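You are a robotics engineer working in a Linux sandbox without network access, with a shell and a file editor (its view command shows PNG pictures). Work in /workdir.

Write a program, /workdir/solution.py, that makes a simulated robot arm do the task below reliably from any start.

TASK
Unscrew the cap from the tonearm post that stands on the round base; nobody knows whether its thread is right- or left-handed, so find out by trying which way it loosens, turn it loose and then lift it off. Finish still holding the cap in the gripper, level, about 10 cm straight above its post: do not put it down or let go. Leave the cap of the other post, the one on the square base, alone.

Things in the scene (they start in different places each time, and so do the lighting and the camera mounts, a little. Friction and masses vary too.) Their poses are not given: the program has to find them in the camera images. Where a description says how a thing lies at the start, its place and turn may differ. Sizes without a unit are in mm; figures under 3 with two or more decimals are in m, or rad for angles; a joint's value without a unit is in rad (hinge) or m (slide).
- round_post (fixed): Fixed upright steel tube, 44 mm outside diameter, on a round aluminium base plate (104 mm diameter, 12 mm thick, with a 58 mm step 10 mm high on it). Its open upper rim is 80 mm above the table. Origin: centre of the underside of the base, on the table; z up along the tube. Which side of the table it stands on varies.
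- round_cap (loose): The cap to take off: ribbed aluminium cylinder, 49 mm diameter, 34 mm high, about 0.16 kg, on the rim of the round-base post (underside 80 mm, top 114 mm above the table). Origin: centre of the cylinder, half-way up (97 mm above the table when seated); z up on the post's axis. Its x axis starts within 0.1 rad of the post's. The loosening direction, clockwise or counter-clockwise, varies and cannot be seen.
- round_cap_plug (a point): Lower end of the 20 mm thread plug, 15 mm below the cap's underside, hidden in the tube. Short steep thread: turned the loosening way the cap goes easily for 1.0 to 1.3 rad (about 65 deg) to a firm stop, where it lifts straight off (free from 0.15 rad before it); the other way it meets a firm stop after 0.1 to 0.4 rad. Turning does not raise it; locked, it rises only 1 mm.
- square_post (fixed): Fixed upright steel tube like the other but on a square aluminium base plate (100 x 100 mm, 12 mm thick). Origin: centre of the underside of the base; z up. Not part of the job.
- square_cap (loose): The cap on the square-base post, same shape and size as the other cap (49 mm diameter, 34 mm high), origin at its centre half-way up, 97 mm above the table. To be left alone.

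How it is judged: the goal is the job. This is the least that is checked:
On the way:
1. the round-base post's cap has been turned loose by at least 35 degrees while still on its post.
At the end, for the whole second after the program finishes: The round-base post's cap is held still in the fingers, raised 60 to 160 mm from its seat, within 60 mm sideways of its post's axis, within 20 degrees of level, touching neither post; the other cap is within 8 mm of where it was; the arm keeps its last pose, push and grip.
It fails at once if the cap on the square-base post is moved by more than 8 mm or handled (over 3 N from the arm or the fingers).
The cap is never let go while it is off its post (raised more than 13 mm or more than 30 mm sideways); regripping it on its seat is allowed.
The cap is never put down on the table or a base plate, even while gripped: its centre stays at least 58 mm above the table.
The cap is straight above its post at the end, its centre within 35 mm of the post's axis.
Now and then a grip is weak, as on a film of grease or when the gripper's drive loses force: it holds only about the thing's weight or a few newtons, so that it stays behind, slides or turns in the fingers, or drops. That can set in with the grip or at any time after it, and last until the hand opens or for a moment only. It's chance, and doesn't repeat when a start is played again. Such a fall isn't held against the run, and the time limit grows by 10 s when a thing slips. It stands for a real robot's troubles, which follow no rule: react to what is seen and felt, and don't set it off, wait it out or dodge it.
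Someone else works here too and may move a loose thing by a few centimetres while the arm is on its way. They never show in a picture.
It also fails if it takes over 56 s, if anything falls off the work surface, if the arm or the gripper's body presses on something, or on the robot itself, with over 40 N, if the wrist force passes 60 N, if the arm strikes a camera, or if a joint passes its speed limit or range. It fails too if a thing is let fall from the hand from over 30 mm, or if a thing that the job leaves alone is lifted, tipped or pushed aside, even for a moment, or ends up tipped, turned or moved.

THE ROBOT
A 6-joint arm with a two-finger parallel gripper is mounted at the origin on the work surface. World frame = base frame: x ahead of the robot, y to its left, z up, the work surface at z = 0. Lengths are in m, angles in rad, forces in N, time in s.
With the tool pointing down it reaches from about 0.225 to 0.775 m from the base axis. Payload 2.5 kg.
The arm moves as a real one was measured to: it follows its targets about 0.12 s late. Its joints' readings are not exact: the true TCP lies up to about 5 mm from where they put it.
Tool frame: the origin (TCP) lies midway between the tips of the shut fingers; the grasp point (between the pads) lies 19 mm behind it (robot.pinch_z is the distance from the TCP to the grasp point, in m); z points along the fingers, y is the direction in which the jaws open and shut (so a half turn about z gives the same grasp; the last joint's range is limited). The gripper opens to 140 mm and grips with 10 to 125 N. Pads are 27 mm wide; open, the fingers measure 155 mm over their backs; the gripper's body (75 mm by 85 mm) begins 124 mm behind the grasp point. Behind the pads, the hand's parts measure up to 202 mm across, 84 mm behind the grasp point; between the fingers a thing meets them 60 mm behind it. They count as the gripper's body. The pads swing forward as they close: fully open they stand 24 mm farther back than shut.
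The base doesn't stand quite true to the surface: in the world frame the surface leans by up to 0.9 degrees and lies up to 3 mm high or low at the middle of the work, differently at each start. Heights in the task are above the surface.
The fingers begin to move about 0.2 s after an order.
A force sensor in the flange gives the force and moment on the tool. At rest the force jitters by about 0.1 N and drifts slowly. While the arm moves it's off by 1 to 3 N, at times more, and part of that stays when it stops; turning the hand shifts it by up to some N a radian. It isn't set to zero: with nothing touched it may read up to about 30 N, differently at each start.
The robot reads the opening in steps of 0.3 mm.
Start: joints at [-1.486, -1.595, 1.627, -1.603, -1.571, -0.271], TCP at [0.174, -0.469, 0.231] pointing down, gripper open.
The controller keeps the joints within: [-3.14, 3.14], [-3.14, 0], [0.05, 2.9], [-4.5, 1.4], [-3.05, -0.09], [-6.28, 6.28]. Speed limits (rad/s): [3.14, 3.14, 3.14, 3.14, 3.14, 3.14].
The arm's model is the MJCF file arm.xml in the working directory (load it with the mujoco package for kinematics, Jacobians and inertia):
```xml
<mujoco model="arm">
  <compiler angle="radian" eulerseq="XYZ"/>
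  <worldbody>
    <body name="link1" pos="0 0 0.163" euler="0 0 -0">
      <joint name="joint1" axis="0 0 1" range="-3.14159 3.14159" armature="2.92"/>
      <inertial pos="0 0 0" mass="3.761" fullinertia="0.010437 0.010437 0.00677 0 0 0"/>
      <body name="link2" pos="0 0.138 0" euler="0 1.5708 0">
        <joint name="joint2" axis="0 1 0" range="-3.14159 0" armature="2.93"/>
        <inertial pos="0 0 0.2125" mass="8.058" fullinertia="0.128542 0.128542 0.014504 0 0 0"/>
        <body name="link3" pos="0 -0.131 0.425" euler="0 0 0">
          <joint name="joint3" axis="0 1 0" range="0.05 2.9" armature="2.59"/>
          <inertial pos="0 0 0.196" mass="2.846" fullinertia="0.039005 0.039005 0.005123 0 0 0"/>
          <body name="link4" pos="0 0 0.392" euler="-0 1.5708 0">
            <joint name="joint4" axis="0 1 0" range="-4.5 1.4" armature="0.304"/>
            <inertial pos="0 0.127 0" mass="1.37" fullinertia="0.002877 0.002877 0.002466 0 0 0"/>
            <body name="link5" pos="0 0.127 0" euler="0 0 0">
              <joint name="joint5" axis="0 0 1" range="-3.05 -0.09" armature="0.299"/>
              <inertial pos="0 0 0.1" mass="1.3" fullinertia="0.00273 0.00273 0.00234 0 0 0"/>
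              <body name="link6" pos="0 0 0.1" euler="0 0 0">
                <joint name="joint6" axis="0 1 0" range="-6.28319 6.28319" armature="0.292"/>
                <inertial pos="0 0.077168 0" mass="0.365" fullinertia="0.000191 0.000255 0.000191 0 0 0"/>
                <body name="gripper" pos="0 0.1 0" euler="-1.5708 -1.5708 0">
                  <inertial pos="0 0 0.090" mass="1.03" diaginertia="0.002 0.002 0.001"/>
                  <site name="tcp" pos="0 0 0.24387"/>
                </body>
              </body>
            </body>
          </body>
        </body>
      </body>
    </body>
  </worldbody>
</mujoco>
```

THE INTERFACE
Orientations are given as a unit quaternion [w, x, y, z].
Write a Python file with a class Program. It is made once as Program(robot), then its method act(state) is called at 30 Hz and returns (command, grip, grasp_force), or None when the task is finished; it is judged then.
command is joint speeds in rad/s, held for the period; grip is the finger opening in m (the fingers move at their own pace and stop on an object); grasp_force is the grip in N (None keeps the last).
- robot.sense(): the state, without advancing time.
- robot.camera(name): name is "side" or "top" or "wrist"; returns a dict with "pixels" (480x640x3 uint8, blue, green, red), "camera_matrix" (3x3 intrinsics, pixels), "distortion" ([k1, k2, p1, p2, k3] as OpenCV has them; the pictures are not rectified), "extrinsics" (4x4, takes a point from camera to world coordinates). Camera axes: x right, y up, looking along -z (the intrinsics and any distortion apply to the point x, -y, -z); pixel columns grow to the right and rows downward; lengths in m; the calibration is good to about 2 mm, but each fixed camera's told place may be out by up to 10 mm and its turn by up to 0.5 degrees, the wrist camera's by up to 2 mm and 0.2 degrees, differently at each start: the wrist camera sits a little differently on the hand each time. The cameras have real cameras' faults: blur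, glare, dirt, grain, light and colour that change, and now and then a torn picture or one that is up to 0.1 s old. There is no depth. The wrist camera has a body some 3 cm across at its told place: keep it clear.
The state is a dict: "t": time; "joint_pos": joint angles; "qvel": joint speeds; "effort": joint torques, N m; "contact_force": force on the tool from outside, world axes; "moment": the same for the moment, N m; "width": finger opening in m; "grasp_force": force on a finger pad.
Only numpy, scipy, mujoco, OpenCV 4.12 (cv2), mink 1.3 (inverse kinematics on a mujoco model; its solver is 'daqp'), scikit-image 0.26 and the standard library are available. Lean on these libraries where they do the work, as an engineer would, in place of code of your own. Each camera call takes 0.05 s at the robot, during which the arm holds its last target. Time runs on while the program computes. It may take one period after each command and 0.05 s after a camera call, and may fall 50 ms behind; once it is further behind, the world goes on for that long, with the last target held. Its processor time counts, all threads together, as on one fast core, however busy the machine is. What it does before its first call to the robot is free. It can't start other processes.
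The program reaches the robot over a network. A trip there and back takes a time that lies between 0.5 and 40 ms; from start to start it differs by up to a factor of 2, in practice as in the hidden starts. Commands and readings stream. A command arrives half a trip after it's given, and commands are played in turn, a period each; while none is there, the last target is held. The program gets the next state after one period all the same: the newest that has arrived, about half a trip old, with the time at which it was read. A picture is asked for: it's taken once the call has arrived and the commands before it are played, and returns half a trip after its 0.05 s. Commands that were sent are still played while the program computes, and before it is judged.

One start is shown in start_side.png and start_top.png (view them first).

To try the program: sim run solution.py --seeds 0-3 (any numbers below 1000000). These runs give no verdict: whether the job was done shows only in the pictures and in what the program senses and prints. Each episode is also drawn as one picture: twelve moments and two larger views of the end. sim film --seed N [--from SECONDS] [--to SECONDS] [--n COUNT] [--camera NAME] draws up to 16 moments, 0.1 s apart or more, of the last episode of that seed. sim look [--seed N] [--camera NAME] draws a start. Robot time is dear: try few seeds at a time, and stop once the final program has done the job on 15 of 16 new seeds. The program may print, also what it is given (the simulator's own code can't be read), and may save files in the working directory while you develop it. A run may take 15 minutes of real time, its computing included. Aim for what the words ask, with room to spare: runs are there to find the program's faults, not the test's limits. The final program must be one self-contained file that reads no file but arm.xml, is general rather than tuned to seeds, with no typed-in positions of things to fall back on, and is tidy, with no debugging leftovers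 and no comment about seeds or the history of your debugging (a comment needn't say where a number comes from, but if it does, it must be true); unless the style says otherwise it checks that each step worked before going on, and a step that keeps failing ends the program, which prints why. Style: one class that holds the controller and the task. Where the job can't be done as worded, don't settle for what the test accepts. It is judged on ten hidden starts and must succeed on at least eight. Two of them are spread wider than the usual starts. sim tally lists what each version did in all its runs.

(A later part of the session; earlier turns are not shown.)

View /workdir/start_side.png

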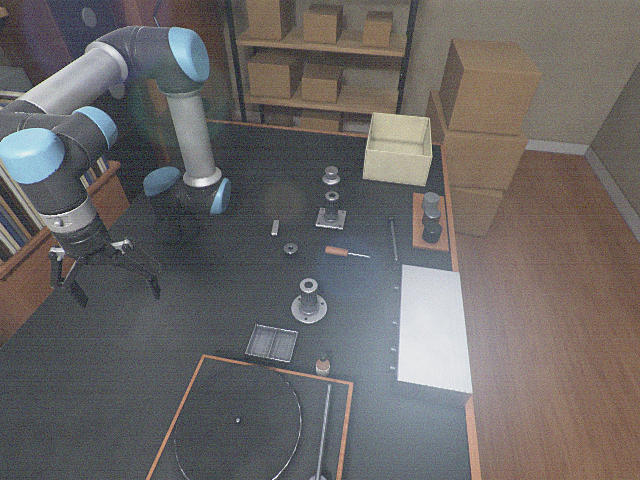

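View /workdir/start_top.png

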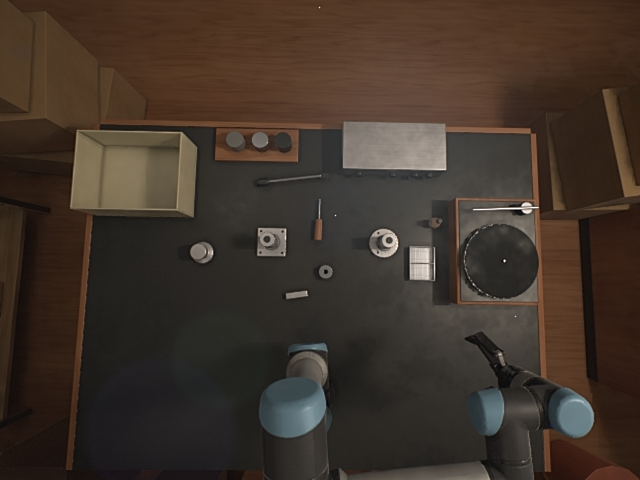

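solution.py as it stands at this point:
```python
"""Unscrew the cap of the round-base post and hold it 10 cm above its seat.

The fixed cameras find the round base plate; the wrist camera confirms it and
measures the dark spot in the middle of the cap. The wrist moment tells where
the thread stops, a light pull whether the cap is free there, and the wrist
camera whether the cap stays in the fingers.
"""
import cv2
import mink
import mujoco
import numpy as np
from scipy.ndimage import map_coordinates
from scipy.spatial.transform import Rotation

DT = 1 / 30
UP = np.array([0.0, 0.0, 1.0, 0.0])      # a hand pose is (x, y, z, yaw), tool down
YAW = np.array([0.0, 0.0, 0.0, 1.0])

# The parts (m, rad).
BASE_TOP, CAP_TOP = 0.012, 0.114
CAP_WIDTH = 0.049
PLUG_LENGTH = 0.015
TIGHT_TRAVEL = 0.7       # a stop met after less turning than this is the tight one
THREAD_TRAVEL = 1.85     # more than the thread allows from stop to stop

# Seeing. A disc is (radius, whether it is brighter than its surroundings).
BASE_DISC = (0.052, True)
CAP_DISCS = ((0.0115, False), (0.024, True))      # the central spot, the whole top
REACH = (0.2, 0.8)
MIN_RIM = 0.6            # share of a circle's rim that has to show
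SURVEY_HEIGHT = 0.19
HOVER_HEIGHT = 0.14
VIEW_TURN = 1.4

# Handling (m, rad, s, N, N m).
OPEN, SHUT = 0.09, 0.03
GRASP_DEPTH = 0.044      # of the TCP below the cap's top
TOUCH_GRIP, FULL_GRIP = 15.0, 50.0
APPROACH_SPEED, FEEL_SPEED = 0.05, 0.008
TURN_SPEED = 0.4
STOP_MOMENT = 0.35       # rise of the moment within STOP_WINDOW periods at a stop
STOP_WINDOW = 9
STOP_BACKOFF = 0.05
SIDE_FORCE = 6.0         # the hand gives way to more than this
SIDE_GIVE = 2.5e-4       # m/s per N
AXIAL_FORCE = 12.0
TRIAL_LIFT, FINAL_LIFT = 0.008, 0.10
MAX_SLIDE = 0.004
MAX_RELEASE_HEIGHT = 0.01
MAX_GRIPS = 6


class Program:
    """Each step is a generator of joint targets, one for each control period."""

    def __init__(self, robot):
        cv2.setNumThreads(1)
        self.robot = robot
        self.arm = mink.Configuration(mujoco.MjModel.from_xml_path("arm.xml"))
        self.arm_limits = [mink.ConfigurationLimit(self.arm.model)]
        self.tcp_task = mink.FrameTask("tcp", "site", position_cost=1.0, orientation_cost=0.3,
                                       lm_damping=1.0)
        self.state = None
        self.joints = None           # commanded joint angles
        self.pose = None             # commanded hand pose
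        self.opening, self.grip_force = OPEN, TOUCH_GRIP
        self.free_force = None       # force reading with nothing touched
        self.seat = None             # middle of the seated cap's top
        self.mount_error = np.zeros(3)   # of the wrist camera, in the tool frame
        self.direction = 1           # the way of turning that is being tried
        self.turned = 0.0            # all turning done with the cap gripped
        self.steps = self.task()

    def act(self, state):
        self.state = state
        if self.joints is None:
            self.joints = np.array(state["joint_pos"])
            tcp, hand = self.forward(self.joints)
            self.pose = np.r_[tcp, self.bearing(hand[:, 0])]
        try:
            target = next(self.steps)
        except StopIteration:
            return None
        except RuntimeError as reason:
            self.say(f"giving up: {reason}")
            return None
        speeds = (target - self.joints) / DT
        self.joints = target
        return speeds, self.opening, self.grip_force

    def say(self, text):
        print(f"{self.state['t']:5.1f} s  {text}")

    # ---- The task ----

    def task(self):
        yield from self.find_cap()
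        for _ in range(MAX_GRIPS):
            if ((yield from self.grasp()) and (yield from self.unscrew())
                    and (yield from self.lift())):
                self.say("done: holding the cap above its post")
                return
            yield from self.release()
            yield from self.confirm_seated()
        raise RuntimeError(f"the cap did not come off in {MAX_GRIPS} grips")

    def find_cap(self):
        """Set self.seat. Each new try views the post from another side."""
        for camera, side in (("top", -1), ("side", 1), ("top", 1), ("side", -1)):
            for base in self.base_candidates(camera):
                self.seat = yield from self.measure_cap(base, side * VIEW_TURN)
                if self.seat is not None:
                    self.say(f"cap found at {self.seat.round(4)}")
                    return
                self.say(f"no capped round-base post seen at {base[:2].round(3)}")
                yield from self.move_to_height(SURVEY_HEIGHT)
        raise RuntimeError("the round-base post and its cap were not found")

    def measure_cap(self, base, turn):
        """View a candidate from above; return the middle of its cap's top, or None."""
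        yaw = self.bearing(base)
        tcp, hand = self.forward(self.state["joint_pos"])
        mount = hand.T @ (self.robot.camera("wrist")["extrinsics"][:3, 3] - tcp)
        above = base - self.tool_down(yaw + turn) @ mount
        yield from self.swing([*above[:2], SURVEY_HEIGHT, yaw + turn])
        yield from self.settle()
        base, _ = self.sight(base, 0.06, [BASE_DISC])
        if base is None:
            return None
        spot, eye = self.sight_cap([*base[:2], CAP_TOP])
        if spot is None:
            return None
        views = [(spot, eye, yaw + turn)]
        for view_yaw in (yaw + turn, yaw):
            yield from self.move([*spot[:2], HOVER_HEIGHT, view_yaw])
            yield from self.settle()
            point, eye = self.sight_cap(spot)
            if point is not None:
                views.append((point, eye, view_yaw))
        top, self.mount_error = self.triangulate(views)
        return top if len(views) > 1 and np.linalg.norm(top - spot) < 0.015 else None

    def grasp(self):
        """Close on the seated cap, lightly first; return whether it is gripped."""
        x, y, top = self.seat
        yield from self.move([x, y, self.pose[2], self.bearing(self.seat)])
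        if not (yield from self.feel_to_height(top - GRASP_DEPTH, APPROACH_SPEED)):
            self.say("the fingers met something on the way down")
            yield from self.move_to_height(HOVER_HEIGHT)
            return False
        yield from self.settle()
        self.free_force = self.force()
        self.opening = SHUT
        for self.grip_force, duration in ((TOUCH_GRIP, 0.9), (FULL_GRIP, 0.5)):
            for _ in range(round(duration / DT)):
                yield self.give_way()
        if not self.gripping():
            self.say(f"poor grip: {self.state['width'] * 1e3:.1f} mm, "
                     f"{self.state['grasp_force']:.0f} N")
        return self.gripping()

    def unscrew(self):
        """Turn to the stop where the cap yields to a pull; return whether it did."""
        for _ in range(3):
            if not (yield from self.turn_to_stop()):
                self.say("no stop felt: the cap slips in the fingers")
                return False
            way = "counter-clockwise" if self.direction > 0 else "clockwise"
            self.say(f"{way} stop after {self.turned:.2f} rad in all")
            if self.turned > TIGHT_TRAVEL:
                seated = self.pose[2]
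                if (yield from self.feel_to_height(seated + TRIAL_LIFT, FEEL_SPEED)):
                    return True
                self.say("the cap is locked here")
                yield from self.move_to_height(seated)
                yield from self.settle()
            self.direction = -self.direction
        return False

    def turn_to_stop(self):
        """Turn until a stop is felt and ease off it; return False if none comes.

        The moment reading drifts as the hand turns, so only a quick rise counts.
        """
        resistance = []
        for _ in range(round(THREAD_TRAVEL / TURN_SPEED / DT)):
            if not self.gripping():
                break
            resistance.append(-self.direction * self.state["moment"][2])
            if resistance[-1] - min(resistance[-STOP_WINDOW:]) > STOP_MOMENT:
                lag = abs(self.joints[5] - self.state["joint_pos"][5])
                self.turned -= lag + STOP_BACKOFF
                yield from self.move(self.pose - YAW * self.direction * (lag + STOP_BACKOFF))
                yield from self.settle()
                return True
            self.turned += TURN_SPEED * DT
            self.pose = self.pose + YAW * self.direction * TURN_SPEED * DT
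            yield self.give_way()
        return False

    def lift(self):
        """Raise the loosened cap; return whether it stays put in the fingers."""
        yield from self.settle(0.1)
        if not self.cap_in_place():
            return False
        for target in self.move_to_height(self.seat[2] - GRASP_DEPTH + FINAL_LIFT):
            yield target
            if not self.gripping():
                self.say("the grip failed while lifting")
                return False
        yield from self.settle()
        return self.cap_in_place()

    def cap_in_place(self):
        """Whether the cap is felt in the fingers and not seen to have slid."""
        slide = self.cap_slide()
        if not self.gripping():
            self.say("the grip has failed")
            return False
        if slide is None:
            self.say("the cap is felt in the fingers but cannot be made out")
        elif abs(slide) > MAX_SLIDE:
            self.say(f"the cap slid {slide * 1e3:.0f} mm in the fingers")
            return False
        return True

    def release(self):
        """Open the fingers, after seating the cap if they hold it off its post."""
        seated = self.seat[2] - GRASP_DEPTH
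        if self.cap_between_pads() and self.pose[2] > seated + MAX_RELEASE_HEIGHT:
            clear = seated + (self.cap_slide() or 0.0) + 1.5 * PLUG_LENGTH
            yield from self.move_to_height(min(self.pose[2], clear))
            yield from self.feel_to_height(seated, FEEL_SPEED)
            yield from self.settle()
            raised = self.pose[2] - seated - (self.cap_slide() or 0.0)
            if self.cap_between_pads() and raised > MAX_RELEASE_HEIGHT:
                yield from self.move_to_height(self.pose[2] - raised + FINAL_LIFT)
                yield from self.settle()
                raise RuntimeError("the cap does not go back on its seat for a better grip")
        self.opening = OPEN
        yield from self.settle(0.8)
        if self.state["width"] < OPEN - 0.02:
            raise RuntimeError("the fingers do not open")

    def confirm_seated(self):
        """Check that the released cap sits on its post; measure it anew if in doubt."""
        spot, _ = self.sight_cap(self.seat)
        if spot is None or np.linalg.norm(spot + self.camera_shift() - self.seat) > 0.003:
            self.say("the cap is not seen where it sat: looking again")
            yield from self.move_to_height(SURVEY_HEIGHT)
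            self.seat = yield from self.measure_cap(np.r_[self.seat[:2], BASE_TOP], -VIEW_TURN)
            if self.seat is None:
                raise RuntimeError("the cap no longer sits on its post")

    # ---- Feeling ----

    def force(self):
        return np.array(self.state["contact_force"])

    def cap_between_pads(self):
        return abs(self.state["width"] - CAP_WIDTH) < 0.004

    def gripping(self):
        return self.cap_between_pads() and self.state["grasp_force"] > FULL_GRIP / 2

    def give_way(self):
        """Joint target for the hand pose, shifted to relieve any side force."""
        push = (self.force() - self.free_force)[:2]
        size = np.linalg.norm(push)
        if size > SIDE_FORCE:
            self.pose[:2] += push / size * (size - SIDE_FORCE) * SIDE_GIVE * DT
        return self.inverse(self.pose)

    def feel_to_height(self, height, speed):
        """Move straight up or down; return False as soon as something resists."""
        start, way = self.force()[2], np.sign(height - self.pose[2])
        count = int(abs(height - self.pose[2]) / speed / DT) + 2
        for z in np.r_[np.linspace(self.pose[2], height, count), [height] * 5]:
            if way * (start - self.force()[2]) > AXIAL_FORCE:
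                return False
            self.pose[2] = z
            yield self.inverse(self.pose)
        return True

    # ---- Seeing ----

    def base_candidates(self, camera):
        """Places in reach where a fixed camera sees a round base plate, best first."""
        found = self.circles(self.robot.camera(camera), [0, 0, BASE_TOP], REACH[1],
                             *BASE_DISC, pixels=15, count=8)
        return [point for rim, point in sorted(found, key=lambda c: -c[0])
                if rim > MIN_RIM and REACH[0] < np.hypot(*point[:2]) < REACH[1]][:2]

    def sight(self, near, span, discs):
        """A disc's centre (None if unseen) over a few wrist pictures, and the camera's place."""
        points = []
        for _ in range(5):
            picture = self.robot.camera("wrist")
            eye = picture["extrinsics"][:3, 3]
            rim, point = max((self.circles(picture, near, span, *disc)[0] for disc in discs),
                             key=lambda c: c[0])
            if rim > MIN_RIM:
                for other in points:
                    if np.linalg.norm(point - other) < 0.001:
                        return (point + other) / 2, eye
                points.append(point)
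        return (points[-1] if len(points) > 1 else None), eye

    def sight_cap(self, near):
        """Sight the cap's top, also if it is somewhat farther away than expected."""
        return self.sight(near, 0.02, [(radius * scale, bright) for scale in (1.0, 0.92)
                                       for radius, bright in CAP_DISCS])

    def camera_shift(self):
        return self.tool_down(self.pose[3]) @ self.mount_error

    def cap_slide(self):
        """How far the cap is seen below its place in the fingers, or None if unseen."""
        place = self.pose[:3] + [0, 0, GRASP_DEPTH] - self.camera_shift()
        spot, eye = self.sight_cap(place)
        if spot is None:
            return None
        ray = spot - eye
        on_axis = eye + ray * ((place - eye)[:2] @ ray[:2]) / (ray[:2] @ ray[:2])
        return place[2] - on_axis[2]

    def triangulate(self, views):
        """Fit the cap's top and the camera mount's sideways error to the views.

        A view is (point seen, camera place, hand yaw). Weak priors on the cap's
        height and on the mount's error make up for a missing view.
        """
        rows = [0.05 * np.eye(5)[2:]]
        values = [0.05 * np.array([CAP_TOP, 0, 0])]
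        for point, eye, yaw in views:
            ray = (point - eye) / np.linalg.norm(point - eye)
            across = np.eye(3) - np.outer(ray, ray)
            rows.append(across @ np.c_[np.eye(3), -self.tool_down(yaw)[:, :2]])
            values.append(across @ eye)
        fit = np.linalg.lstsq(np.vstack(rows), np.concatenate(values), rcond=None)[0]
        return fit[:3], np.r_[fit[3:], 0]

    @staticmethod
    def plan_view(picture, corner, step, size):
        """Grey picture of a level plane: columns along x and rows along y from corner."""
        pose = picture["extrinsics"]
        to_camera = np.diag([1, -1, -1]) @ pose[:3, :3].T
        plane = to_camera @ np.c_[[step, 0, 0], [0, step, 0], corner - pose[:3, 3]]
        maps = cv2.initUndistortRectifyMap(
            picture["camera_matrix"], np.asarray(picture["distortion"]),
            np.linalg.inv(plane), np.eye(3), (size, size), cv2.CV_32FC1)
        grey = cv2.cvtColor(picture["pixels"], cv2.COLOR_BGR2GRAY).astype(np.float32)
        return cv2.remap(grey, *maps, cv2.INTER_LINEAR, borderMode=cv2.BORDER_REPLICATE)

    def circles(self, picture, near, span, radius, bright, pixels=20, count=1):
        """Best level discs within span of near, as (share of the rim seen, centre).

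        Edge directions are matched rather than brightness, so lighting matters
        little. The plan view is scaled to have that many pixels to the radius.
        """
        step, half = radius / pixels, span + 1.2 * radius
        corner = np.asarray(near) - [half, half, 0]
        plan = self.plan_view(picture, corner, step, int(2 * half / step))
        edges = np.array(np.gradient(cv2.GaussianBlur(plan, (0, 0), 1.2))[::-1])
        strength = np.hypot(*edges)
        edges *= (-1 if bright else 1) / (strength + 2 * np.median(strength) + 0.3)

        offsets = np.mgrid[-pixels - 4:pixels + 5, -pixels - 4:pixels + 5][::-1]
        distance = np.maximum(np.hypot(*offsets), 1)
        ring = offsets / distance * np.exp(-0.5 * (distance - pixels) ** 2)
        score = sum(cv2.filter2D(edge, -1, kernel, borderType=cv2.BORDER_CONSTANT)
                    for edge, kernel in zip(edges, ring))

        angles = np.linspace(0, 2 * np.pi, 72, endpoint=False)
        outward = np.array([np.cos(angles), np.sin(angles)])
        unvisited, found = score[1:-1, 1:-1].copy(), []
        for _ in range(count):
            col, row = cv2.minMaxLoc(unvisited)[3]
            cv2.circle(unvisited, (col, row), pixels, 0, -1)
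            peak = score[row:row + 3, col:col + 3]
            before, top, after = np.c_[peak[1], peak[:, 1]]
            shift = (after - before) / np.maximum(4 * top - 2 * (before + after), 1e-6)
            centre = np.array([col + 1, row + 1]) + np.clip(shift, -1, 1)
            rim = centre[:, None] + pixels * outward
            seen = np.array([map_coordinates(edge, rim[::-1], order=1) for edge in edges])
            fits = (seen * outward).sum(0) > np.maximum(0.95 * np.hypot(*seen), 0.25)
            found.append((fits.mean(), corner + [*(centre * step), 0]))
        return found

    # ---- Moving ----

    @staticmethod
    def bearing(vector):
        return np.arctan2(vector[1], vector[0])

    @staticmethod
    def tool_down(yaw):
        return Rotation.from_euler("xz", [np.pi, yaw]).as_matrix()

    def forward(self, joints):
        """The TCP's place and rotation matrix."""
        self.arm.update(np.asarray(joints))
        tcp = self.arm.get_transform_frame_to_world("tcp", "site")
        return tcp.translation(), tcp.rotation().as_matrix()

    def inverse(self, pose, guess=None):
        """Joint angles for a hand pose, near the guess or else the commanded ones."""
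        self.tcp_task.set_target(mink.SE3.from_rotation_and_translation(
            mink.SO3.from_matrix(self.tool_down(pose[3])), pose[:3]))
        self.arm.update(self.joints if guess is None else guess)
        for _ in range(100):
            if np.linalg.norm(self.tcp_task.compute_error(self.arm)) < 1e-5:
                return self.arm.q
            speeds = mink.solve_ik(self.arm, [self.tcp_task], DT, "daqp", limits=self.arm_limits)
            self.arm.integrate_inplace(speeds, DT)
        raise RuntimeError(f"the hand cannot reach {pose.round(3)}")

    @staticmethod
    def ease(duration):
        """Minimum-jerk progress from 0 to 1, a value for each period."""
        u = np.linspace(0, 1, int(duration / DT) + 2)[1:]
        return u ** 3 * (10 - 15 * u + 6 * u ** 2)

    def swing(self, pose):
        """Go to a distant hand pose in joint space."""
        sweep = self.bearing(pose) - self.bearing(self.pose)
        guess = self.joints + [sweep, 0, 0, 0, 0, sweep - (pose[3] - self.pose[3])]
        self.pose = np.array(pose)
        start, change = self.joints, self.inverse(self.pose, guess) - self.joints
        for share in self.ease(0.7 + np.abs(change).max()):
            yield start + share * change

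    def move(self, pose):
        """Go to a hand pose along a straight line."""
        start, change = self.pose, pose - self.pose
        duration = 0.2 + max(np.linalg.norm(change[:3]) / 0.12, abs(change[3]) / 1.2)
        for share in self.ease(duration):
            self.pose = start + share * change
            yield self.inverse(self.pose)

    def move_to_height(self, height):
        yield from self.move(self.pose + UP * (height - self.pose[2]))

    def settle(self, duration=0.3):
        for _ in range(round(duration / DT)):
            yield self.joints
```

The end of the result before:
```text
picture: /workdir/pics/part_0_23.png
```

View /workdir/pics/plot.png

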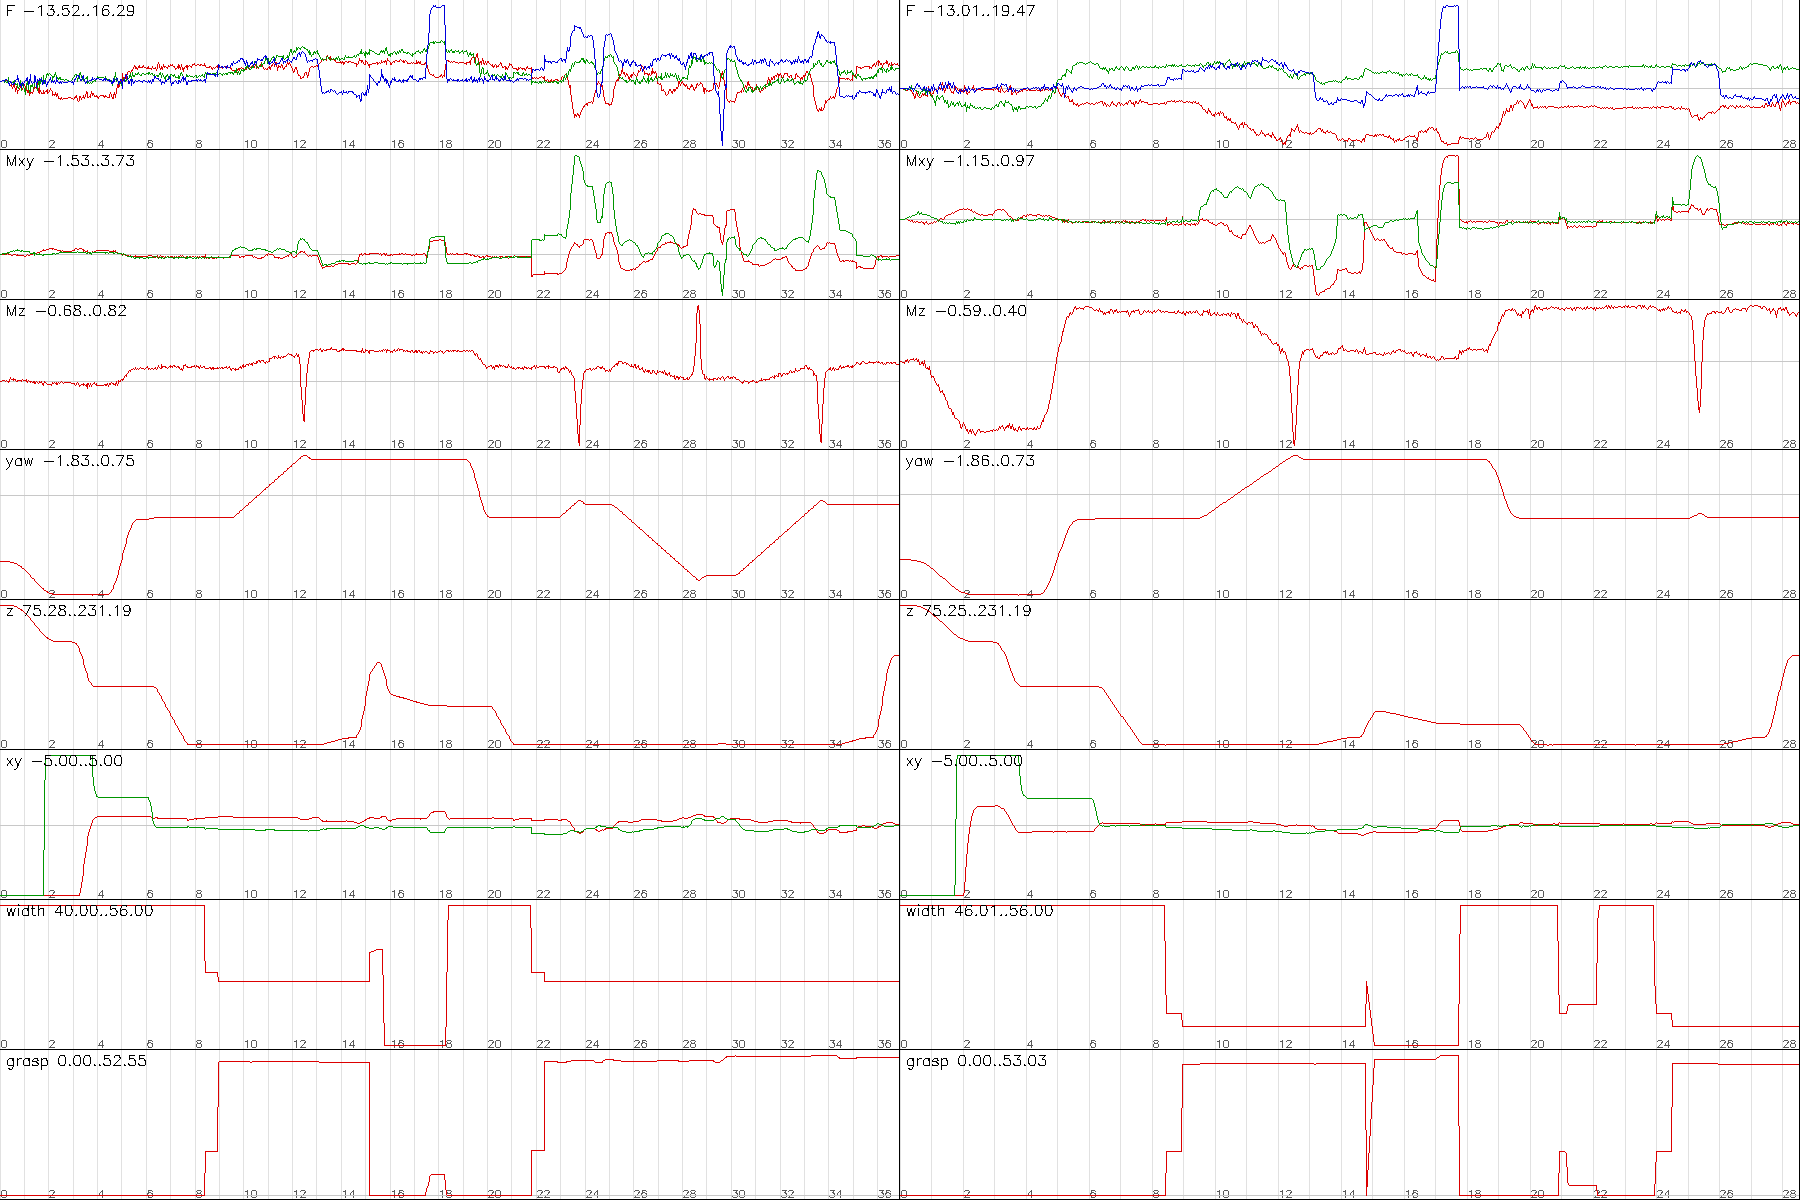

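```bash
cd /workdir; python - <<'E'
s=open('/workdir/solution.py').read()
def rep(a,b):
    global s
    assert s.count(a)==1,a
    s=s.replace(a,b)
def span(a,b,new):
    global s
    s=s[:s.index(a)]+new+s[s.index(b):]
rep("AXIAL_FORCE = 12.0","AXIAL_FORCE = 14.0")
rep('''        count = int(abs(height''','''        if way > 0:      # relieving the grip's downward push is not resistance
            start = min(start, self.free_force[2])
        count = int(abs(height''')
rep('''        self.steps = self.task()''','''        self.view_failed = False     # whether the gripped cap has gone unseen before
        self.steps = self.task()''')
span("    def cap_in_place","    def confirm_seated",'''    def cap_in_place(self):
        """Whether the cap is felt and seen where the fingers took it.

        If it cannot be made out after a fresh grip either, feeling has to do.
        """
        slide = self.cap_slide()
        if not self.gripping():
            self.say("the grip has failed")
            return False
        if slide is None:
            self.say("the cap is felt in the fingers but cannot be made out")
            regripped, self.view_failed = self.view_failed, True
            return regripped
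        if abs(slide) > MAX_SLIDE:
            self.say(f"the cap slid {slide * 1e3:.0f} mm in the fingers")
            return False
        return True

    def release(self):
        """Open the fingers, after seating the cap if they hold it off its post."""
        for target in self.reseat():
            yield target
            if not self.cap_between_pads():
                self.say("the cap is out of the fingers")
                break
        self.opening = OPEN
        yield from self.settle(0.8)
        if self.state["width"] < OPEN - 0.02:
            raise RuntimeError("the fingers do not open")

    def reseat(self):
        """Lower the cap on to its post; if it will not go, end holding it above."""
        seated = self.seat[2] - GRASP_DEPTH
        if self.pose[2] < seated + MAX_RELEASE_HEIGHT:
            return
        slide = self.cap_slide()
        clear = seated + (GRASP_DEPTH if slide is None else slide) + 1.3 * PLUG_LENGTH
        yield from self.move_to_height(min(self.pose[2], clear))
        yield from self.feel_to_height(seated, FEEL_SPEED)
        yield from self.settle()
        raised = self.pose[2] - seated - (self.cap_slide() or 0.0)
        if raised > MAX_RELEASE_HEIGHT:
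            yield from self.move_to_height(self.pose[2] - raised + FINAL_LIFT)
            yield from self.settle()
            raise RuntimeError("the cap does not go back on its seat for a better grip")

''')
rep('''        yield from self.settle()
        return self.cap_in_place()''','''        yield from self.settle(0.4)
        return self.cap_in_place()''')
rep('"no stop felt: the cap slips in the fingers"','"no stop felt: the grip is weak or the cap slips in it"')
rep("measures the dark spot in the middle of the cap. The wrist moment tells where\nthe thread stops, a light pull whether the cap is free there, and the wrist\ncamera whether the cap stays in the fingers.","measures the cap from several sides. The wrist moment tells where the thread\nstops, a light pull whether the cap is free there, and the wrist camera whether\nthe cap stays in the fingers.")
open('/workdir/solution.py','w').write(s)
E
cat solution.py devtail.py inj_a.py > dev_a.py; (cat solution.py devtail.py inj_b.py; echo "HH=0.095;NN=8") > dev_b.py
sim run dev_a.py --seeds 21; sim run dev_b.py --seeds 16
```

```text
seed 21: ran (41.15 s)
  peaks (forces smoothed over 0.04 s; joint_speed as a share of its limit): {'wrist_N': 20.34, 'joint_speed': 0.61}
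  printed:
    id 4449138
      6.3 s  cap found at [0.5355 0.2874 0.1145]
     14.6 s  no stop felt: the grip is weak or the cap slips in it
     20.0 s  counter-clockwise stop after 2.85 rad in all
     20.5 s  the cap is locked here
     25.0 s  clockwise stop after 4.13 rad in all
     26.3 s  slide 0.0 grip 52.6 w 47.3
     27.8 s  slide -0.2 grip 52.6 w 47.3
     27.8 s  slide -0.2 grip 52.6 w 47.3
     31.9 s  slide -0.7 grip 53.4 w 47.3
     37.0 s  clockwise stop after 4.14 rad in all
     38.2 s  slide -0.3 grip 49.5 w 47.3
     39.8 s  slide -0.2 grip 49.6 w 47.3
     39.8 s  done: holding the cap above its post
    rims t0.99 w1.00 w1.00 w1.00 w1.00 w1.00 w1.00 w1.00 w1.00 w1.00 w1.00 w1.00 w1.00 w1.00 w1.00 w1.00 w1.00 w1.00 w1.00 w1.00 w1.00 w1.00 w1.00 w1.00 w1.00 | 2nd 0.57
seed 21 drawn, picture: /workdir/pics/film_26_21.png
1 run
seed 16: ran (28.19 s)
  peaks (forces smoothed over 0.04 s; joint_speed as a share of its limit): {'wrist_N': 6.58, 'joint_speed': 0.58}
  printed:
    id 4075405
      5.9 s  cap found at [ 0.5562 -0.2389  0.1193]
     13.0 s  counter-clockwise stop after 1.08 rad in all
     14.3 s  slide 0.2 grip 49.7 w 47.3
     15.2 s  INJECT
     15.8 s  slide None grip 0.0 w 30.1
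     15.8 s  the grip has failed
     15.8 s  slide None grip 0.0 w 30.1
     16.4 s  the cap is out of the fingers
     23.9 s  counter-clockwise stop after 1.42 rad in all
     25.3 s  slide -2.5 grip 49.9 w 47.3
     26.8 s  slide -2.4 grip 49.9 w 47.3
     26.8 s  done: holding the cap above its post
    rims t1.00 w1.00 w1.00 w1.00 w1.00 w1.00 w1.00 w1.00 w1.00 w1.00 w1.00 w0.46 w0.40 w0.51 w0.36 w0.43 w0.42 w0.28 w0.42 w0.42 w0.51 w1.00 w1.00 w1.00 w1.00 w1.00 w1.00 | 2nd 0.57
seed 16 drawn, picture: /workdir/pics/film_27_16.png
1 run
```

```bash
cd /workdir; python - <<'E'
s=open('/workdir/solution.py').read()
def rep(a,b):
    global s
    assert s.count(a)==1,a
    s=s.replace(a,b)
a=s.index("        self.joints = None ");b=s.index("        self.steps = self.task()")
s=s[:a]+'''        self.joints = None               # commanded joint angles
        self.pose = None                 # commanded hand pose
        self.opening, self.grip_force = OPEN, TOUCH_GRIP
        self.free_force = None           # force reading with nothing touched
        self.seat = None                 # middle of the seated cap's top
        self.mount_error = np.zeros(3)   # of the wrist camera, in the tool frame
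        self.direction = 1               # the way of turning that is being tried
        self.turned = 0.0                # all turning done with the cap gripped
        self.seated_slide = 0.0          # what cap_slide read just before the pull
        self.view_failed = False         # whether the gripped cap has gone unseen before
'''+s[b:]
rep('''                seated = self.pose[2]
''','''                seated, self.seated_slide = self.pose[2], self.cap_slide() or 0.0
''')
rep('''        if abs(slide) > MAX_SLIDE:''','''        slide -= self.seated_slide
        if abs(slide) > MAX_SLIDE:''')
rep("if self.pose[2] < seated + MAX_RELEASE_HEIGHT:","if self.pose[2] < seated + MAX_RELEASE_HEIGHT or not self.cap_between_pads():")
rep('''        for self.grip_force, duration in ((TOUCH_GRIP, 0.9), (FULL_GRIP, 0.5)):
''','''        for force, duration in ((TOUCH_GRIP, 0.9), (FULL_GRIP, 0.5)):
            self.grip_force = force
''')
open('/workdir/solution.py','w').write(s)
E
sim run solution.py --seeds 100-107
```

```text
seed 100: ran (29.14 s)
  peaks (forces smoothed over 0.04 s; joint_speed as a share of its limit): {'wrist_N': 19.81, 'joint_speed': 0.61}
  printed:
      5.9 s  cap found at [0.5458 0.0895 0.114 ]
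     14.2 s  no stop felt: the grip is weak or the cap slips in it
     19.6 s  counter-clockwise stop after 1.87 rad in all
     20.2 s  the cap is locked here
     24.8 s  clockwise stop after 3.17 rad in all
     27.7 s  done: holding the cap above its post
seed 101: ran (17.57 s)
  peaks (forces smoothed over 0.04 s; joint_speed as a share of its limit): {'wrist_N': 8.15, 'joint_speed': 0.58}
  printed:
      5.9 s  cap found at [ 0.4409 -0.0953  0.112 ]
     13.3 s  counter-clockwise stop after 1.13 rad in all
     16.2 s  done: holding the cap above its post
seed 102: ran (25.55 s)
  peaks (forces smoothed over 0.04 s; joint_speed as a share of its limit): {'wrist_N': 8.71, 'joint_speed': 0.58}
  printed:
      6.3 s  cap found at [0.4452 0.2548 0.1132]
     10.0 s  poor grip: 48.6 mm, 11 N
     14.1 s  counter-clockwise stop after 0.10 rad in all
     14.1 s  no stop felt: the grip is weak or the cap slips in it
     21.2 s  clockwise stop after 1.34 rad in all
     24.1 s  done: holding the cap above its post
seed 103: ran (19.91 s)
  peaks (forces smoothed over 0.04 s; joint_speed as a share of its limit): {'wrist_N': 5.74, 'joint_speed': 0.58}
  printed:
      6.4 s  cap found at [0.4265 0.2564 0.1112]
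     11.5 s  counter-clockwise stop after 0.24 rad in all
     15.6 s  clockwise stop after 1.54 rad in all
     18.5 s  done: holding the cap above its post
seed 104: ran (21.05 s)
  peaks (forces smoothed over 0.04 s; joint_speed as a share of its limit): {'wrist_N': 6.3, 'joint_speed': 0.58}
  printed:
      6.3 s  cap found at [0.4854 0.241  0.1169]
      9.9 s  poor grip: 48.9 mm, 3 N
     16.7 s  counter-clockwise stop after 1.14 rad in all
     19.6 s  done: holding the cap above its post
seed 105: ran (19.61 s)
  peaks (forces smoothed over 0.04 s; joint_speed as a share of its limit): {'wrist_N': 6.11, 'joint_speed': 0.58}
  printed:
      6.3 s  cap found at [0.5396 0.2863 0.1169]
     11.2 s  counter-clockwise stop after 0.18 rad in all
     15.3 s  clockwise stop after 1.48 rad in all
     18.2 s  done: holding the cap above its post
seed 106: ran (17.37 s)
  peaks (forces smoothed over 0.04 s; joint_speed as a share of its limit): {'wrist_N': 5.28, 'joint_speed': 0.58}
  printed:
      5.9 s  cap found at [0.5773 0.1332 0.1169]
     13.0 s  counter-clockwise stop after 1.06 rad in all
     16.0 s  done: holding the cap above its post
seed 107: ran (17.58 s)
  peaks (forces smoothed over 0.04 s; joint_speed as a share of its limit): {'wrist_N': 6.04, 'joint_speed': 0.58}
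  printed:
      5.9 s  cap found at [ 0.5691 -0.1568  0.114 ]
     13.3 s  counter-clockwise stop after 1.16 rad in all
     16.2 s  done: holding the cap above its post
seed 100 drawn, picture: /workdir/pics/film_35_100.png
seed 101 drawn, picture: /workdir/pics/film_35_101.png
seed 102 drawn, picture: /workdir/pics/film_35_102.png
seed 103 drawn, picture: /workdir/pics/film_35_103.png
seed 104 drawn, picture: /workdir/pics/film_35_104.png
seed 105 drawn, picture: /workdir/pics/film_35_105.png
seed 106 drawn, picture: /workdir/pics/film_35_106.png
seed 107 drawn, picture: /workdir/pics/film_35_107.png
8 run
```

```bash
cd /workdir; sim run solution.py --seeds 108-115 | grep -v drawn; python - <<'E'
import cv2,glob,numpy as np
T=[]
for k in range(100,116):
    im=cv2.imread(glob.glob('/workdir/pics/film_*_%d.png'%k)[0])[675:]
    im=np.hstack([cv2.resize(im[90:400,190:470],(226,250)),cv2.resize(im[100:320,760:1040],(318,250))])
    cv2.putText(im,str(k),(4,18),0,.6,(0,255,255),2);T.append(im)
cv2.imwrite('/workdir/pics/t.png',np.vstack([np.hstack(T[i:i+4]) for i in range(0,16,4)]))
E
```

View /workdir/pics/t.png

```text
seed 108: ran (19.41 s)
  peaks (forces smoothed over 0.04 s; joint_speed as a share of its limit): {'wrist_N': 7.45, 'joint_speed': 0.58}
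  printed:
      6.0 s  cap found at [0.4997 0.1762 0.1168]
     11.0 s  counter-clockwise stop after 0.21 rad in all
     15.1 s  clockwise stop after 1.50 rad in all
     18.0 s  done: holding the cap above its post
seed 109: ran (20.37 s)
  peaks (forces smoothed over 0.04 s; joint_speed as a share of its limit): {'wrist_N': 6.17, 'joint_speed': 0.58}
  printed:
      5.9 s  cap found at [ 0.5793 -0.2374  0.1205]
      9.9 s  no stop felt: the grip is weak or the cap slips in it
     16.0 s  counter-clockwise stop after 1.02 rad in all
     19.0 s  done: holding the cap above its post
seed 110: ran (24.21 s)
  peaks (forces smoothed over 0.04 s; joint_speed as a share of its limit): {'wrist_N': 5.75, 'joint_speed': 0.61}
  printed:
      6.2 s  cap found at [0.5695 0.2272 0.1178]
     14.4 s  no stop felt: the grip is weak or the cap slips in it
     19.9 s  counter-clockwise stop after 1.87 rad in all
     22.8 s  done: holding the cap above its post
seed 111: ran (19.24 s)
  peaks (forces smoothed over 0.04 s; joint_speed as a share of its limit): {'wrist_N': 5.46, 'joint_speed': 0.58}
  printed:
      5.9 s  cap found at [ 0.5008 -0.0903  0.1174]
     10.8 s  counter-clockwise stop after 0.22 rad in all
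     14.9 s  clockwise stop after 1.52 rad in all
     17.8 s  done: holding the cap above its post
seed 112: ran (24.45 s)
  peaks (forces smoothed over 0.04 s; joint_speed as a share of its limit): {'wrist_N': 5.51, 'joint_speed': 0.61}
  printed:
      6.3 s  cap found at [0.4401 0.2115 0.1101]
     14.6 s  no stop felt: the grip is weak or the cap slips in it
     20.1 s  counter-clockwise stop after 1.87 rad in all
     23.1 s  done: holding the cap above its post
seed 113: ran (17.48 s)
  peaks (forces smoothed over 0.04 s; joint_speed as a share of its limit): {'wrist_N': 4.67, 'joint_speed': 0.58}
  printed:
      6.1 s  cap found at [0.4542 0.1527 0.1175]
     13.1 s  counter-clockwise stop after 1.05 rad in all
     16.1 s  done: holding the cap above its post
seed 114: ran (19.12 s)
  peaks (forces smoothed over 0.04 s; joint_speed as a share of its limit): {'wrist_N': 3.91, 'joint_speed': 0.58}
  printed:
      5.9 s  cap found at [0.6345 0.0458 0.1127]
     10.7 s  counter-clockwise stop after 0.12 rad in all
     14.8 s  clockwise stop after 1.41 rad in all
     17.7 s  done: holding the cap above its post
seed 115: ran (17.68 s)
  peaks (forces smoothed over 0.04 s; joint_speed as a share of its limit): {'wrist_N': 5.8, 'joint_speed': 0.58}
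  printed:
      6.1 s  cap found at [0.4711 0.1699 0.1112]
     13.3 s  counter-clockwise stop after 1.08 rad in all
     16.3 s  done: holding the cap above its post
8 run
```

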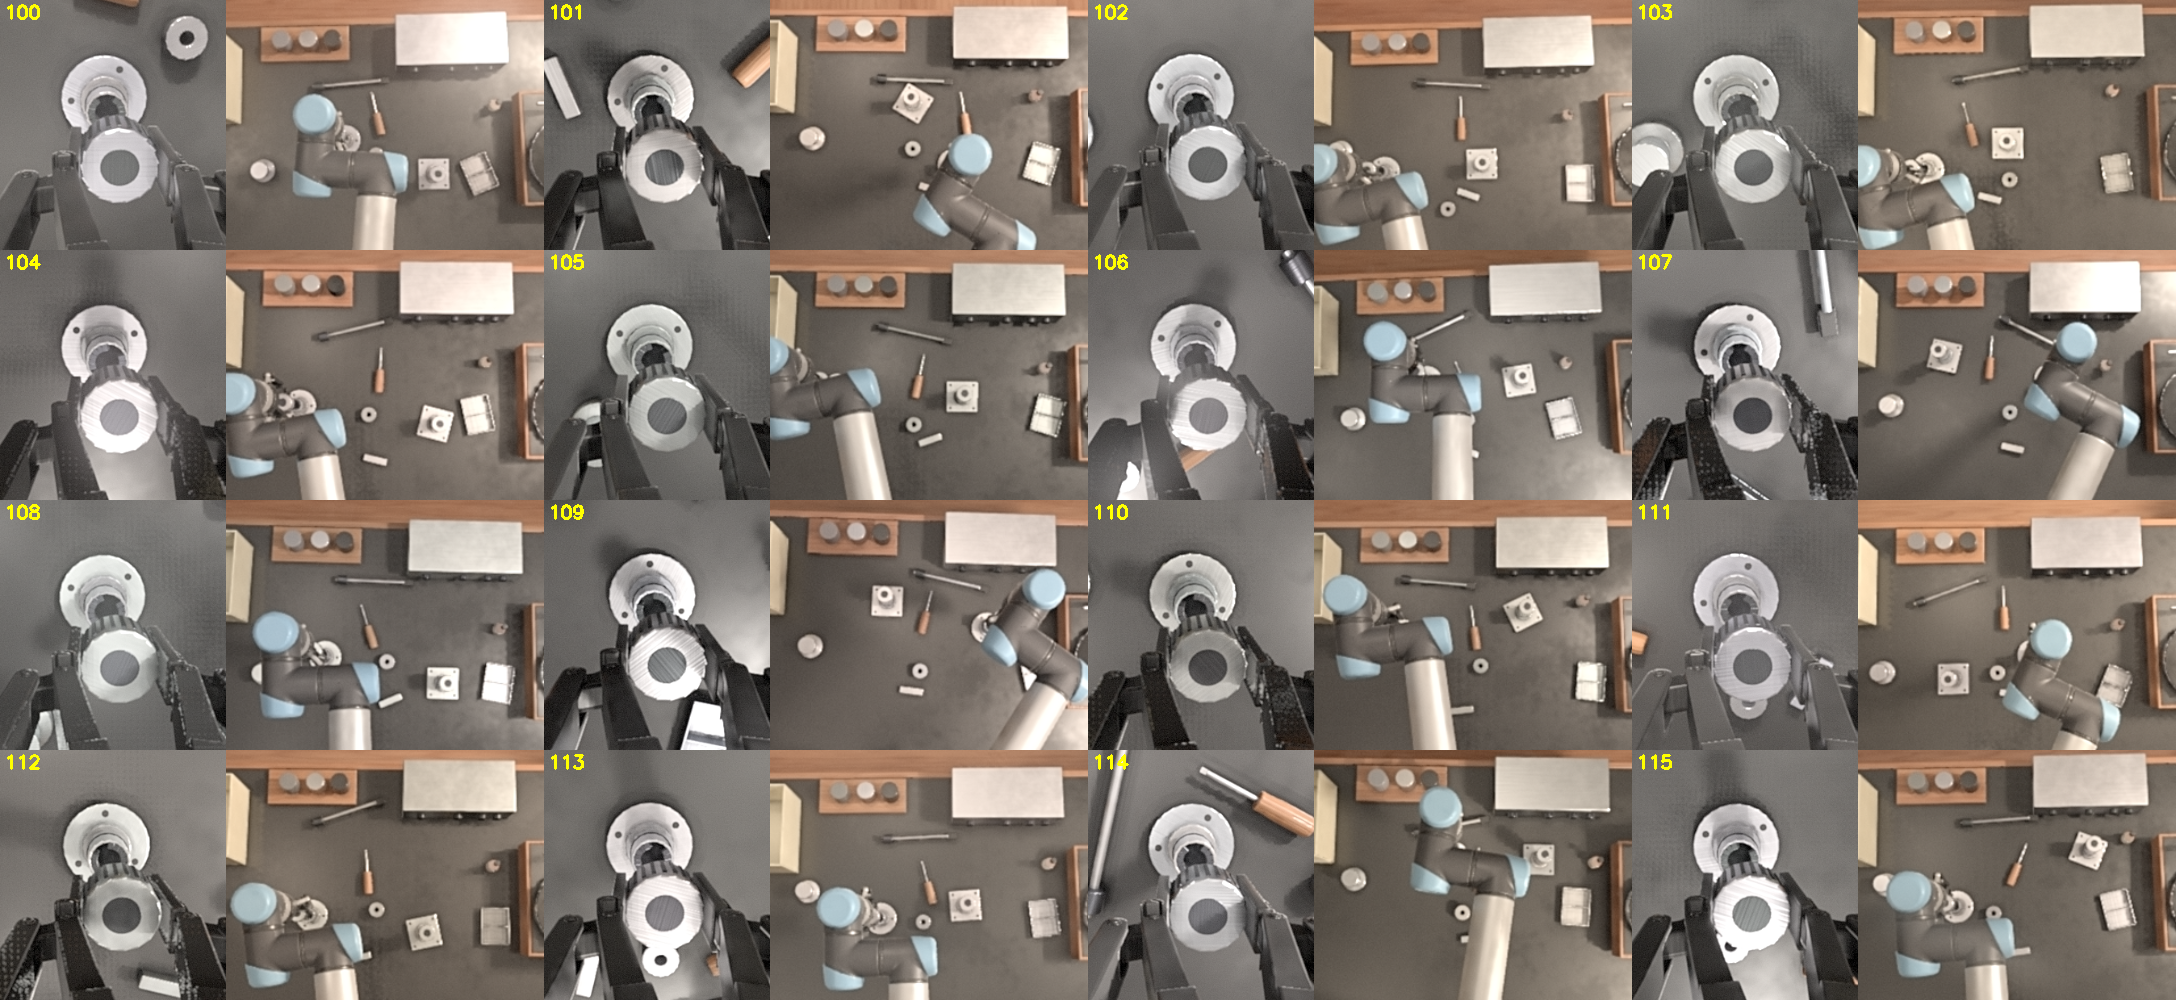

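```bash
cd /workdir; sim tally; mkdir -p dev; mv dev*.py inj_*.py probe*.py plot.py grab.py t[1-4].py data dev/; rm -rf __pycache__; ls; sed -n 1,275p solution.py
```

```text
version 1, grab.py: 2 runs, on seeds 0-1; peak wrist force 0 N, highest fall 0 mm, largest shift of a thing to be left alone 0 mm
version 2, probe.py: 4 runs, on seeds 2-5; peak wrist force 1 N, highest fall 0 mm, largest shift of a thing to be left alone 0 mm
version 3, probe2.py: 2 runs, on seeds 6-7; peak wrist force 18 N, highest fall 0 mm, largest shift of a thing to be left alone 0 mm
version 4, dev.py: 6 runs, on seeds 10-15; peak wrist force 8 N, highest fall 0 mm, largest shift of a thing to be left alone 0 mm
version 5, dev.py: 8 runs, on seeds 16-23; peak wrist force 8 N, highest fall 0 mm, largest shift of a thing to be left alone 0 mm
version 6, dev_a.py: 1 runs, on seeds 20; peak wrist force 14 N, highest fall 0 mm, largest shift of a thing to be left alone 0 mm
version 7, dev_b.py: 1 runs, on seeds 16; peak wrist force 16 N, highest fall 45 mm, largest shift of a thing to be left alone 0 mm
version 8, dev_c.py: 1 runs, on seeds 23; peak wrist force 19 N, highest fall 6 mm, largest shift of a thing to be left alone 0 mm
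version 9, dev_a.py: 1 runs, on seeds 21; peak wrist force 20 N, highest fall 0 mm, largest shift of a thing to be left alone 0 mm
version 10, dev_b.py: 1 runs, on seeds 16; peak wrist force 7 N, highest fall 61 mm, largest shift of a thing to be left alone 0 mm
version 11, solution.py as it stands: 16 runs, on seeds 100-115; peak wrist force 20 N, highest fall 0 mm, largest shift of a thing to be left alone 0 mm
arm.xml
dev
pics
solution.py
start_side.png
start_top.png
"""Unscrew the cap of the round-base post and hold it 10 cm above its seat.

The fixed cameras find the round base plate; the wrist camera confirms it and
measures the cap from several sides. The wrist moment tells where the thread
stops, a light pull whether the cap is free there, and the wrist camera whether
the cap stays in the fingers.
"""
import cv2
import mink
import mujoco
import numpy as np
from scipy.ndimage import map_coordinates
from scipy.spatial.transform import Rotation

DT = 1 / 30
UP = np.array([0.0, 0.0, 1.0, 0.0])      # a hand pose is (x, y, z, yaw), tool down
YAW = np.array([0.0, 0.0, 0.0, 1.0])

# The parts (m, rad).
BASE_TOP, CAP_TOP = 0.012, 0.114
CAP_WIDTH = 0.049
PLUG_LENGTH = 0.015
TIGHT_TRAVEL = 0.7       # a stop met after less turning than this is the tight one
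THREAD_TRAVEL = 1.85     # more than the thread allows from stop to stop

# Seeing. A disc is (radius, whether it is brighter than its surroundings).
BASE_DISC = (0.052, True)
CAP_DISCS = ((0.0115, False), (0.024, True))      # the central spot, the whole top
REACH = (0.2, 0.8)
MIN_RIM = 0.6            # share of a circle's rim that has to show
SURVEY_HEIGHT = 0.19
HOVER_HEIGHT = 0.14
VIEW_TURN = 1.4

# Handling (m, rad, s, N, N m).
OPEN, SHUT = 0.09, 0.03
GRASP_DEPTH = 0.044      # of the TCP below the cap's top
TOUCH_GRIP, FULL_GRIP = 15.0, 50.0
APPROACH_SPEED, FEEL_SPEED = 0.05, 0.008
TURN_SPEED = 0.4
STOP_MOMENT = 0.35       # rise of the moment within STOP_WINDOW periods at a stop
STOP_WINDOW = 9
STOP_BACKOFF = 0.05
SIDE_FORCE = 6.0         # the hand gives way to more than this
SIDE_GIVE = 2.5e-4       # m/s per N
AXIAL_FORCE = 14.0
TRIAL_LIFT, FINAL_LIFT = 0.008, 0.10
MAX_SLIDE = 0.004
MAX_RELEASE_HEIGHT = 0.01
MAX_GRIPS = 6


class Program:
    """Each step is a generator of joint targets, one for each control period."""

    def __init__(self, robot):
        cv2.setNumThreads(1)
        self.robot = robot
        self.arm = mink.Configuration(mujoco.MjModel.from_xml_path("arm.xml"))
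        self.arm_limits = [mink.ConfigurationLimit(self.arm.model)]
        self.tcp_task = mink.FrameTask("tcp", "site", position_cost=1.0, orientation_cost=0.3,
                                       lm_damping=1.0)
        self.state = None
        self.joints = None               # commanded joint angles
        self.pose = None                 # commanded hand pose
        self.opening, self.grip_force = OPEN, TOUCH_GRIP
        self.free_force = None           # force reading with nothing touched
        self.seat = None                 # middle of the seated cap's top
        self.mount_error = np.zeros(3)   # of the wrist camera, in the tool frame
        self.direction = 1               # the way of turning that is being tried
        self.turned = 0.0                # all turning done with the cap gripped
        self.seated_slide = 0.0          # what cap_slide read just before the pull
        self.view_failed = False         # whether the gripped cap has gone unseen before
        self.steps = self.task()

    def act(self, state):
        self.state = state
        if self.joints is None:
            self.joints = np.array(state["joint_pos"])
            tcp, hand = self.forward(self.joints)
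            self.pose = np.r_[tcp, self.bearing(hand[:, 0])]
        try:
            target = next(self.steps)
        except StopIteration:
            return None
        except RuntimeError as reason:
            self.say(f"giving up: {reason}")
            return None
        speeds = (target - self.joints) / DT
        self.joints = target
        return speeds, self.opening, self.grip_force

    def say(self, text):
        print(f"{self.state['t']:5.1f} s  {text}")

    # ---- The task ----

    def task(self):
        yield from self.find_cap()
        for _ in range(MAX_GRIPS):
            if ((yield from self.grasp()) and (yield from self.unscrew())
                    and (yield from self.lift())):
                self.say("done: holding the cap above its post")
                return
            yield from self.release()
            yield from self.confirm_seated()
        raise RuntimeError(f"the cap did not come off in {MAX_GRIPS} grips")

    def find_cap(self):
        """Set self.seat. Each new try views the post from another side."""
        for camera, side in (("top", -1), ("side", 1), ("top", 1), ("side", -1)):
            for base in self.base_candidates(camera):
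                self.seat = yield from self.measure_cap(base, side * VIEW_TURN)
                if self.seat is not None:
                    self.say(f"cap found at {self.seat.round(4)}")
                    return
                self.say(f"no capped round-base post seen at {base[:2].round(3)}")
                yield from self.move_to_height(SURVEY_HEIGHT)
        raise RuntimeError("the round-base post and its cap were not found")

    def measure_cap(self, base, turn):
        """View a candidate from above; return the middle of its cap's top, or None."""
        yaw = self.bearing(base)
        tcp, hand = self.forward(self.state["joint_pos"])
        mount = hand.T @ (self.robot.camera("wrist")["extrinsics"][:3, 3] - tcp)
        above = base - self.tool_down(yaw + turn) @ mount
        yield from self.swing([*above[:2], SURVEY_HEIGHT, yaw + turn])
        yield from self.settle()
        base, _ = self.sight(base, 0.06, [BASE_DISC])
        if base is None:
            return None
        spot, eye = self.sight_cap([*base[:2], CAP_TOP])
        if spot is None:
            return None
        views = [(spot, eye, yaw + turn)]
        for view_yaw in (yaw + turn, yaw):
            yield from self.move([*spot[:2], HOVER_HEIGHT, view_yaw])
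            yield from self.settle()
            point, eye = self.sight_cap(spot)
            if point is not None:
                views.append((point, eye, view_yaw))
        top, self.mount_error = self.triangulate(views)
        return top if len(views) > 1 and np.linalg.norm(top - spot) < 0.015 else None

    def grasp(self):
        """Close on the seated cap, lightly first; return whether it is gripped."""
        x, y, top = self.seat
        yield from self.move([x, y, self.pose[2], self.bearing(self.seat)])
        if not (yield from self.feel_to_height(top - GRASP_DEPTH, APPROACH_SPEED)):
            self.say("the fingers met something on the way down")
            yield from self.move_to_height(HOVER_HEIGHT)
            return False
        yield from self.settle()
        self.free_force = self.force()
        self.opening = SHUT
        for force, duration in ((TOUCH_GRIP, 0.9), (FULL_GRIP, 0.5)):
            self.grip_force = force
            for _ in range(round(duration / DT)):
                yield self.give_way()
        if not self.gripping():
            self.say(f"poor grip: {self.state['width'] * 1e3:.1f} mm, "
                     f"{self.state['grasp_force']:.0f} N")
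        return self.gripping()

    def unscrew(self):
        """Turn to the stop where the cap yields to a pull; return whether it did."""
        for _ in range(3):
            if not (yield from self.turn_to_stop()):
                self.say("no stop felt: the grip is weak or the cap slips in it")
                return False
            way = "counter-clockwise" if self.direction > 0 else "clockwise"
            self.say(f"{way} stop after {self.turned:.2f} rad in all")
            if self.turned > TIGHT_TRAVEL:
                seated, self.seated_slide = self.pose[2], self.cap_slide() or 0.0
                if (yield from self.feel_to_height(seated + TRIAL_LIFT, FEEL_SPEED)):
                    return True
                self.say("the cap is locked here")
                yield from self.move_to_height(seated)
                yield from self.settle()
            self.direction = -self.direction
        return False

    def turn_to_stop(self):
        """Turn until a stop is felt and ease off it; return False if none comes.

        The moment reading drifts as the hand turns, so only a quick rise counts.
        """
        resistance = []
        for _ in range(round(THREAD_TRAVEL / TURN_SPEED / DT)):
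            if not self.gripping():
                break
            resistance.append(-self.direction * self.state["moment"][2])
            if resistance[-1] - min(resistance[-STOP_WINDOW:]) > STOP_MOMENT:
                lag = abs(self.joints[5] - self.state["joint_pos"][5])
                self.turned -= lag + STOP_BACKOFF
                yield from self.move(self.pose - YAW * self.direction * (lag + STOP_BACKOFF))
                yield from self.settle()
                return True
            self.turned += TURN_SPEED * DT
            self.pose = self.pose + YAW * self.direction * TURN_SPEED * DT
            yield self.give_way()
        return False

    def lift(self):
        """Raise the loosened cap; return whether it stays put in the fingers."""
        yield from self.settle(0.1)
        if not self.cap_in_place():
            return False
        for target in self.move_to_height(self.seat[2] - GRASP_DEPTH + FINAL_LIFT):
            yield target
            if not self.gripping():
                self.say("the grip failed while lifting")
                return False
        yield from self.settle(0.4)
        return self.cap_in_place()

    def cap_in_place(self):
        """Whether the cap is felt and seen where the fingers took it.

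        If it cannot be made out after a fresh grip either, feeling has to do.
        """
        slide = self.cap_slide()
        if not self.gripping():
            self.say("the grip has failed")
            return False
        if slide is None:
            self.say("the cap is felt in the fingers but cannot be made out")
            regripped, self.view_failed = self.view_failed, True
            return regripped
        slide -= self.seated_slide
        if abs(slide) > MAX_SLIDE:
            self.say(f"the cap slid {slide * 1e3:.0f} mm in the fingers")
            return False
        return True

    def release(self):
        """Open the fingers, after seating the cap if they hold it off its post."""
        for target in self.reseat():
            yield target
            if not self.cap_between_pads():
                self.say("the cap is out of the fingers")
                break
        self.opening = OPEN
        yield from self.settle(0.8)
        if self.state["width"] < OPEN - 0.02:
            raise RuntimeError("the fingers do not open")

    def reseat(self):
        """Lower the cap on to its post; if it will not go, end holding it above."""
        seated = self.seat[2] - GRASP_DEPTH
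        if self.pose[2] < seated + MAX_RELEASE_HEIGHT or not self.cap_between_pads():
            return
        slide = self.cap_slide()
        clear = seated + (GRASP_DEPTH if slide is None else slide) + 1.3 * PLUG_LENGTH
        yield from self.move_to_height(min(self.pose[2], clear))
        yield from self.feel_to_height(seated, FEEL_SPEED)
        yield from self.settle()
        raised = self.pose[2] - seated - (self.cap_slide() or 0.0)
        if raised > MAX_RELEASE_HEIGHT:
            yield from self.move_to_height(self.pose[2] - raised + FINAL_LIFT)
            yield from self.settle()
            raise RuntimeError("the cap does not go back on its seat for a better grip")

    def confirm_seated(self):
        """Check that the released cap sits on its post; measure it anew if in doubt."""
        spot, _ = self.sight_cap(self.seat)
        if spot is None or np.linalg.norm(spot + self.camera_shift() - self.seat) > 0.003:
            self.say("the cap is not seen where it sat: looking again")
            yield from self.move_to_height(SURVEY_HEIGHT)
            self.seat = yield from self.measure_cap(np.r_[self.seat[:2], BASE_TOP], -VIEW_TURN)
            if self.seat is None:
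                raise RuntimeError("the cap no longer sits on its post")

    # ---- Feeling ----
```

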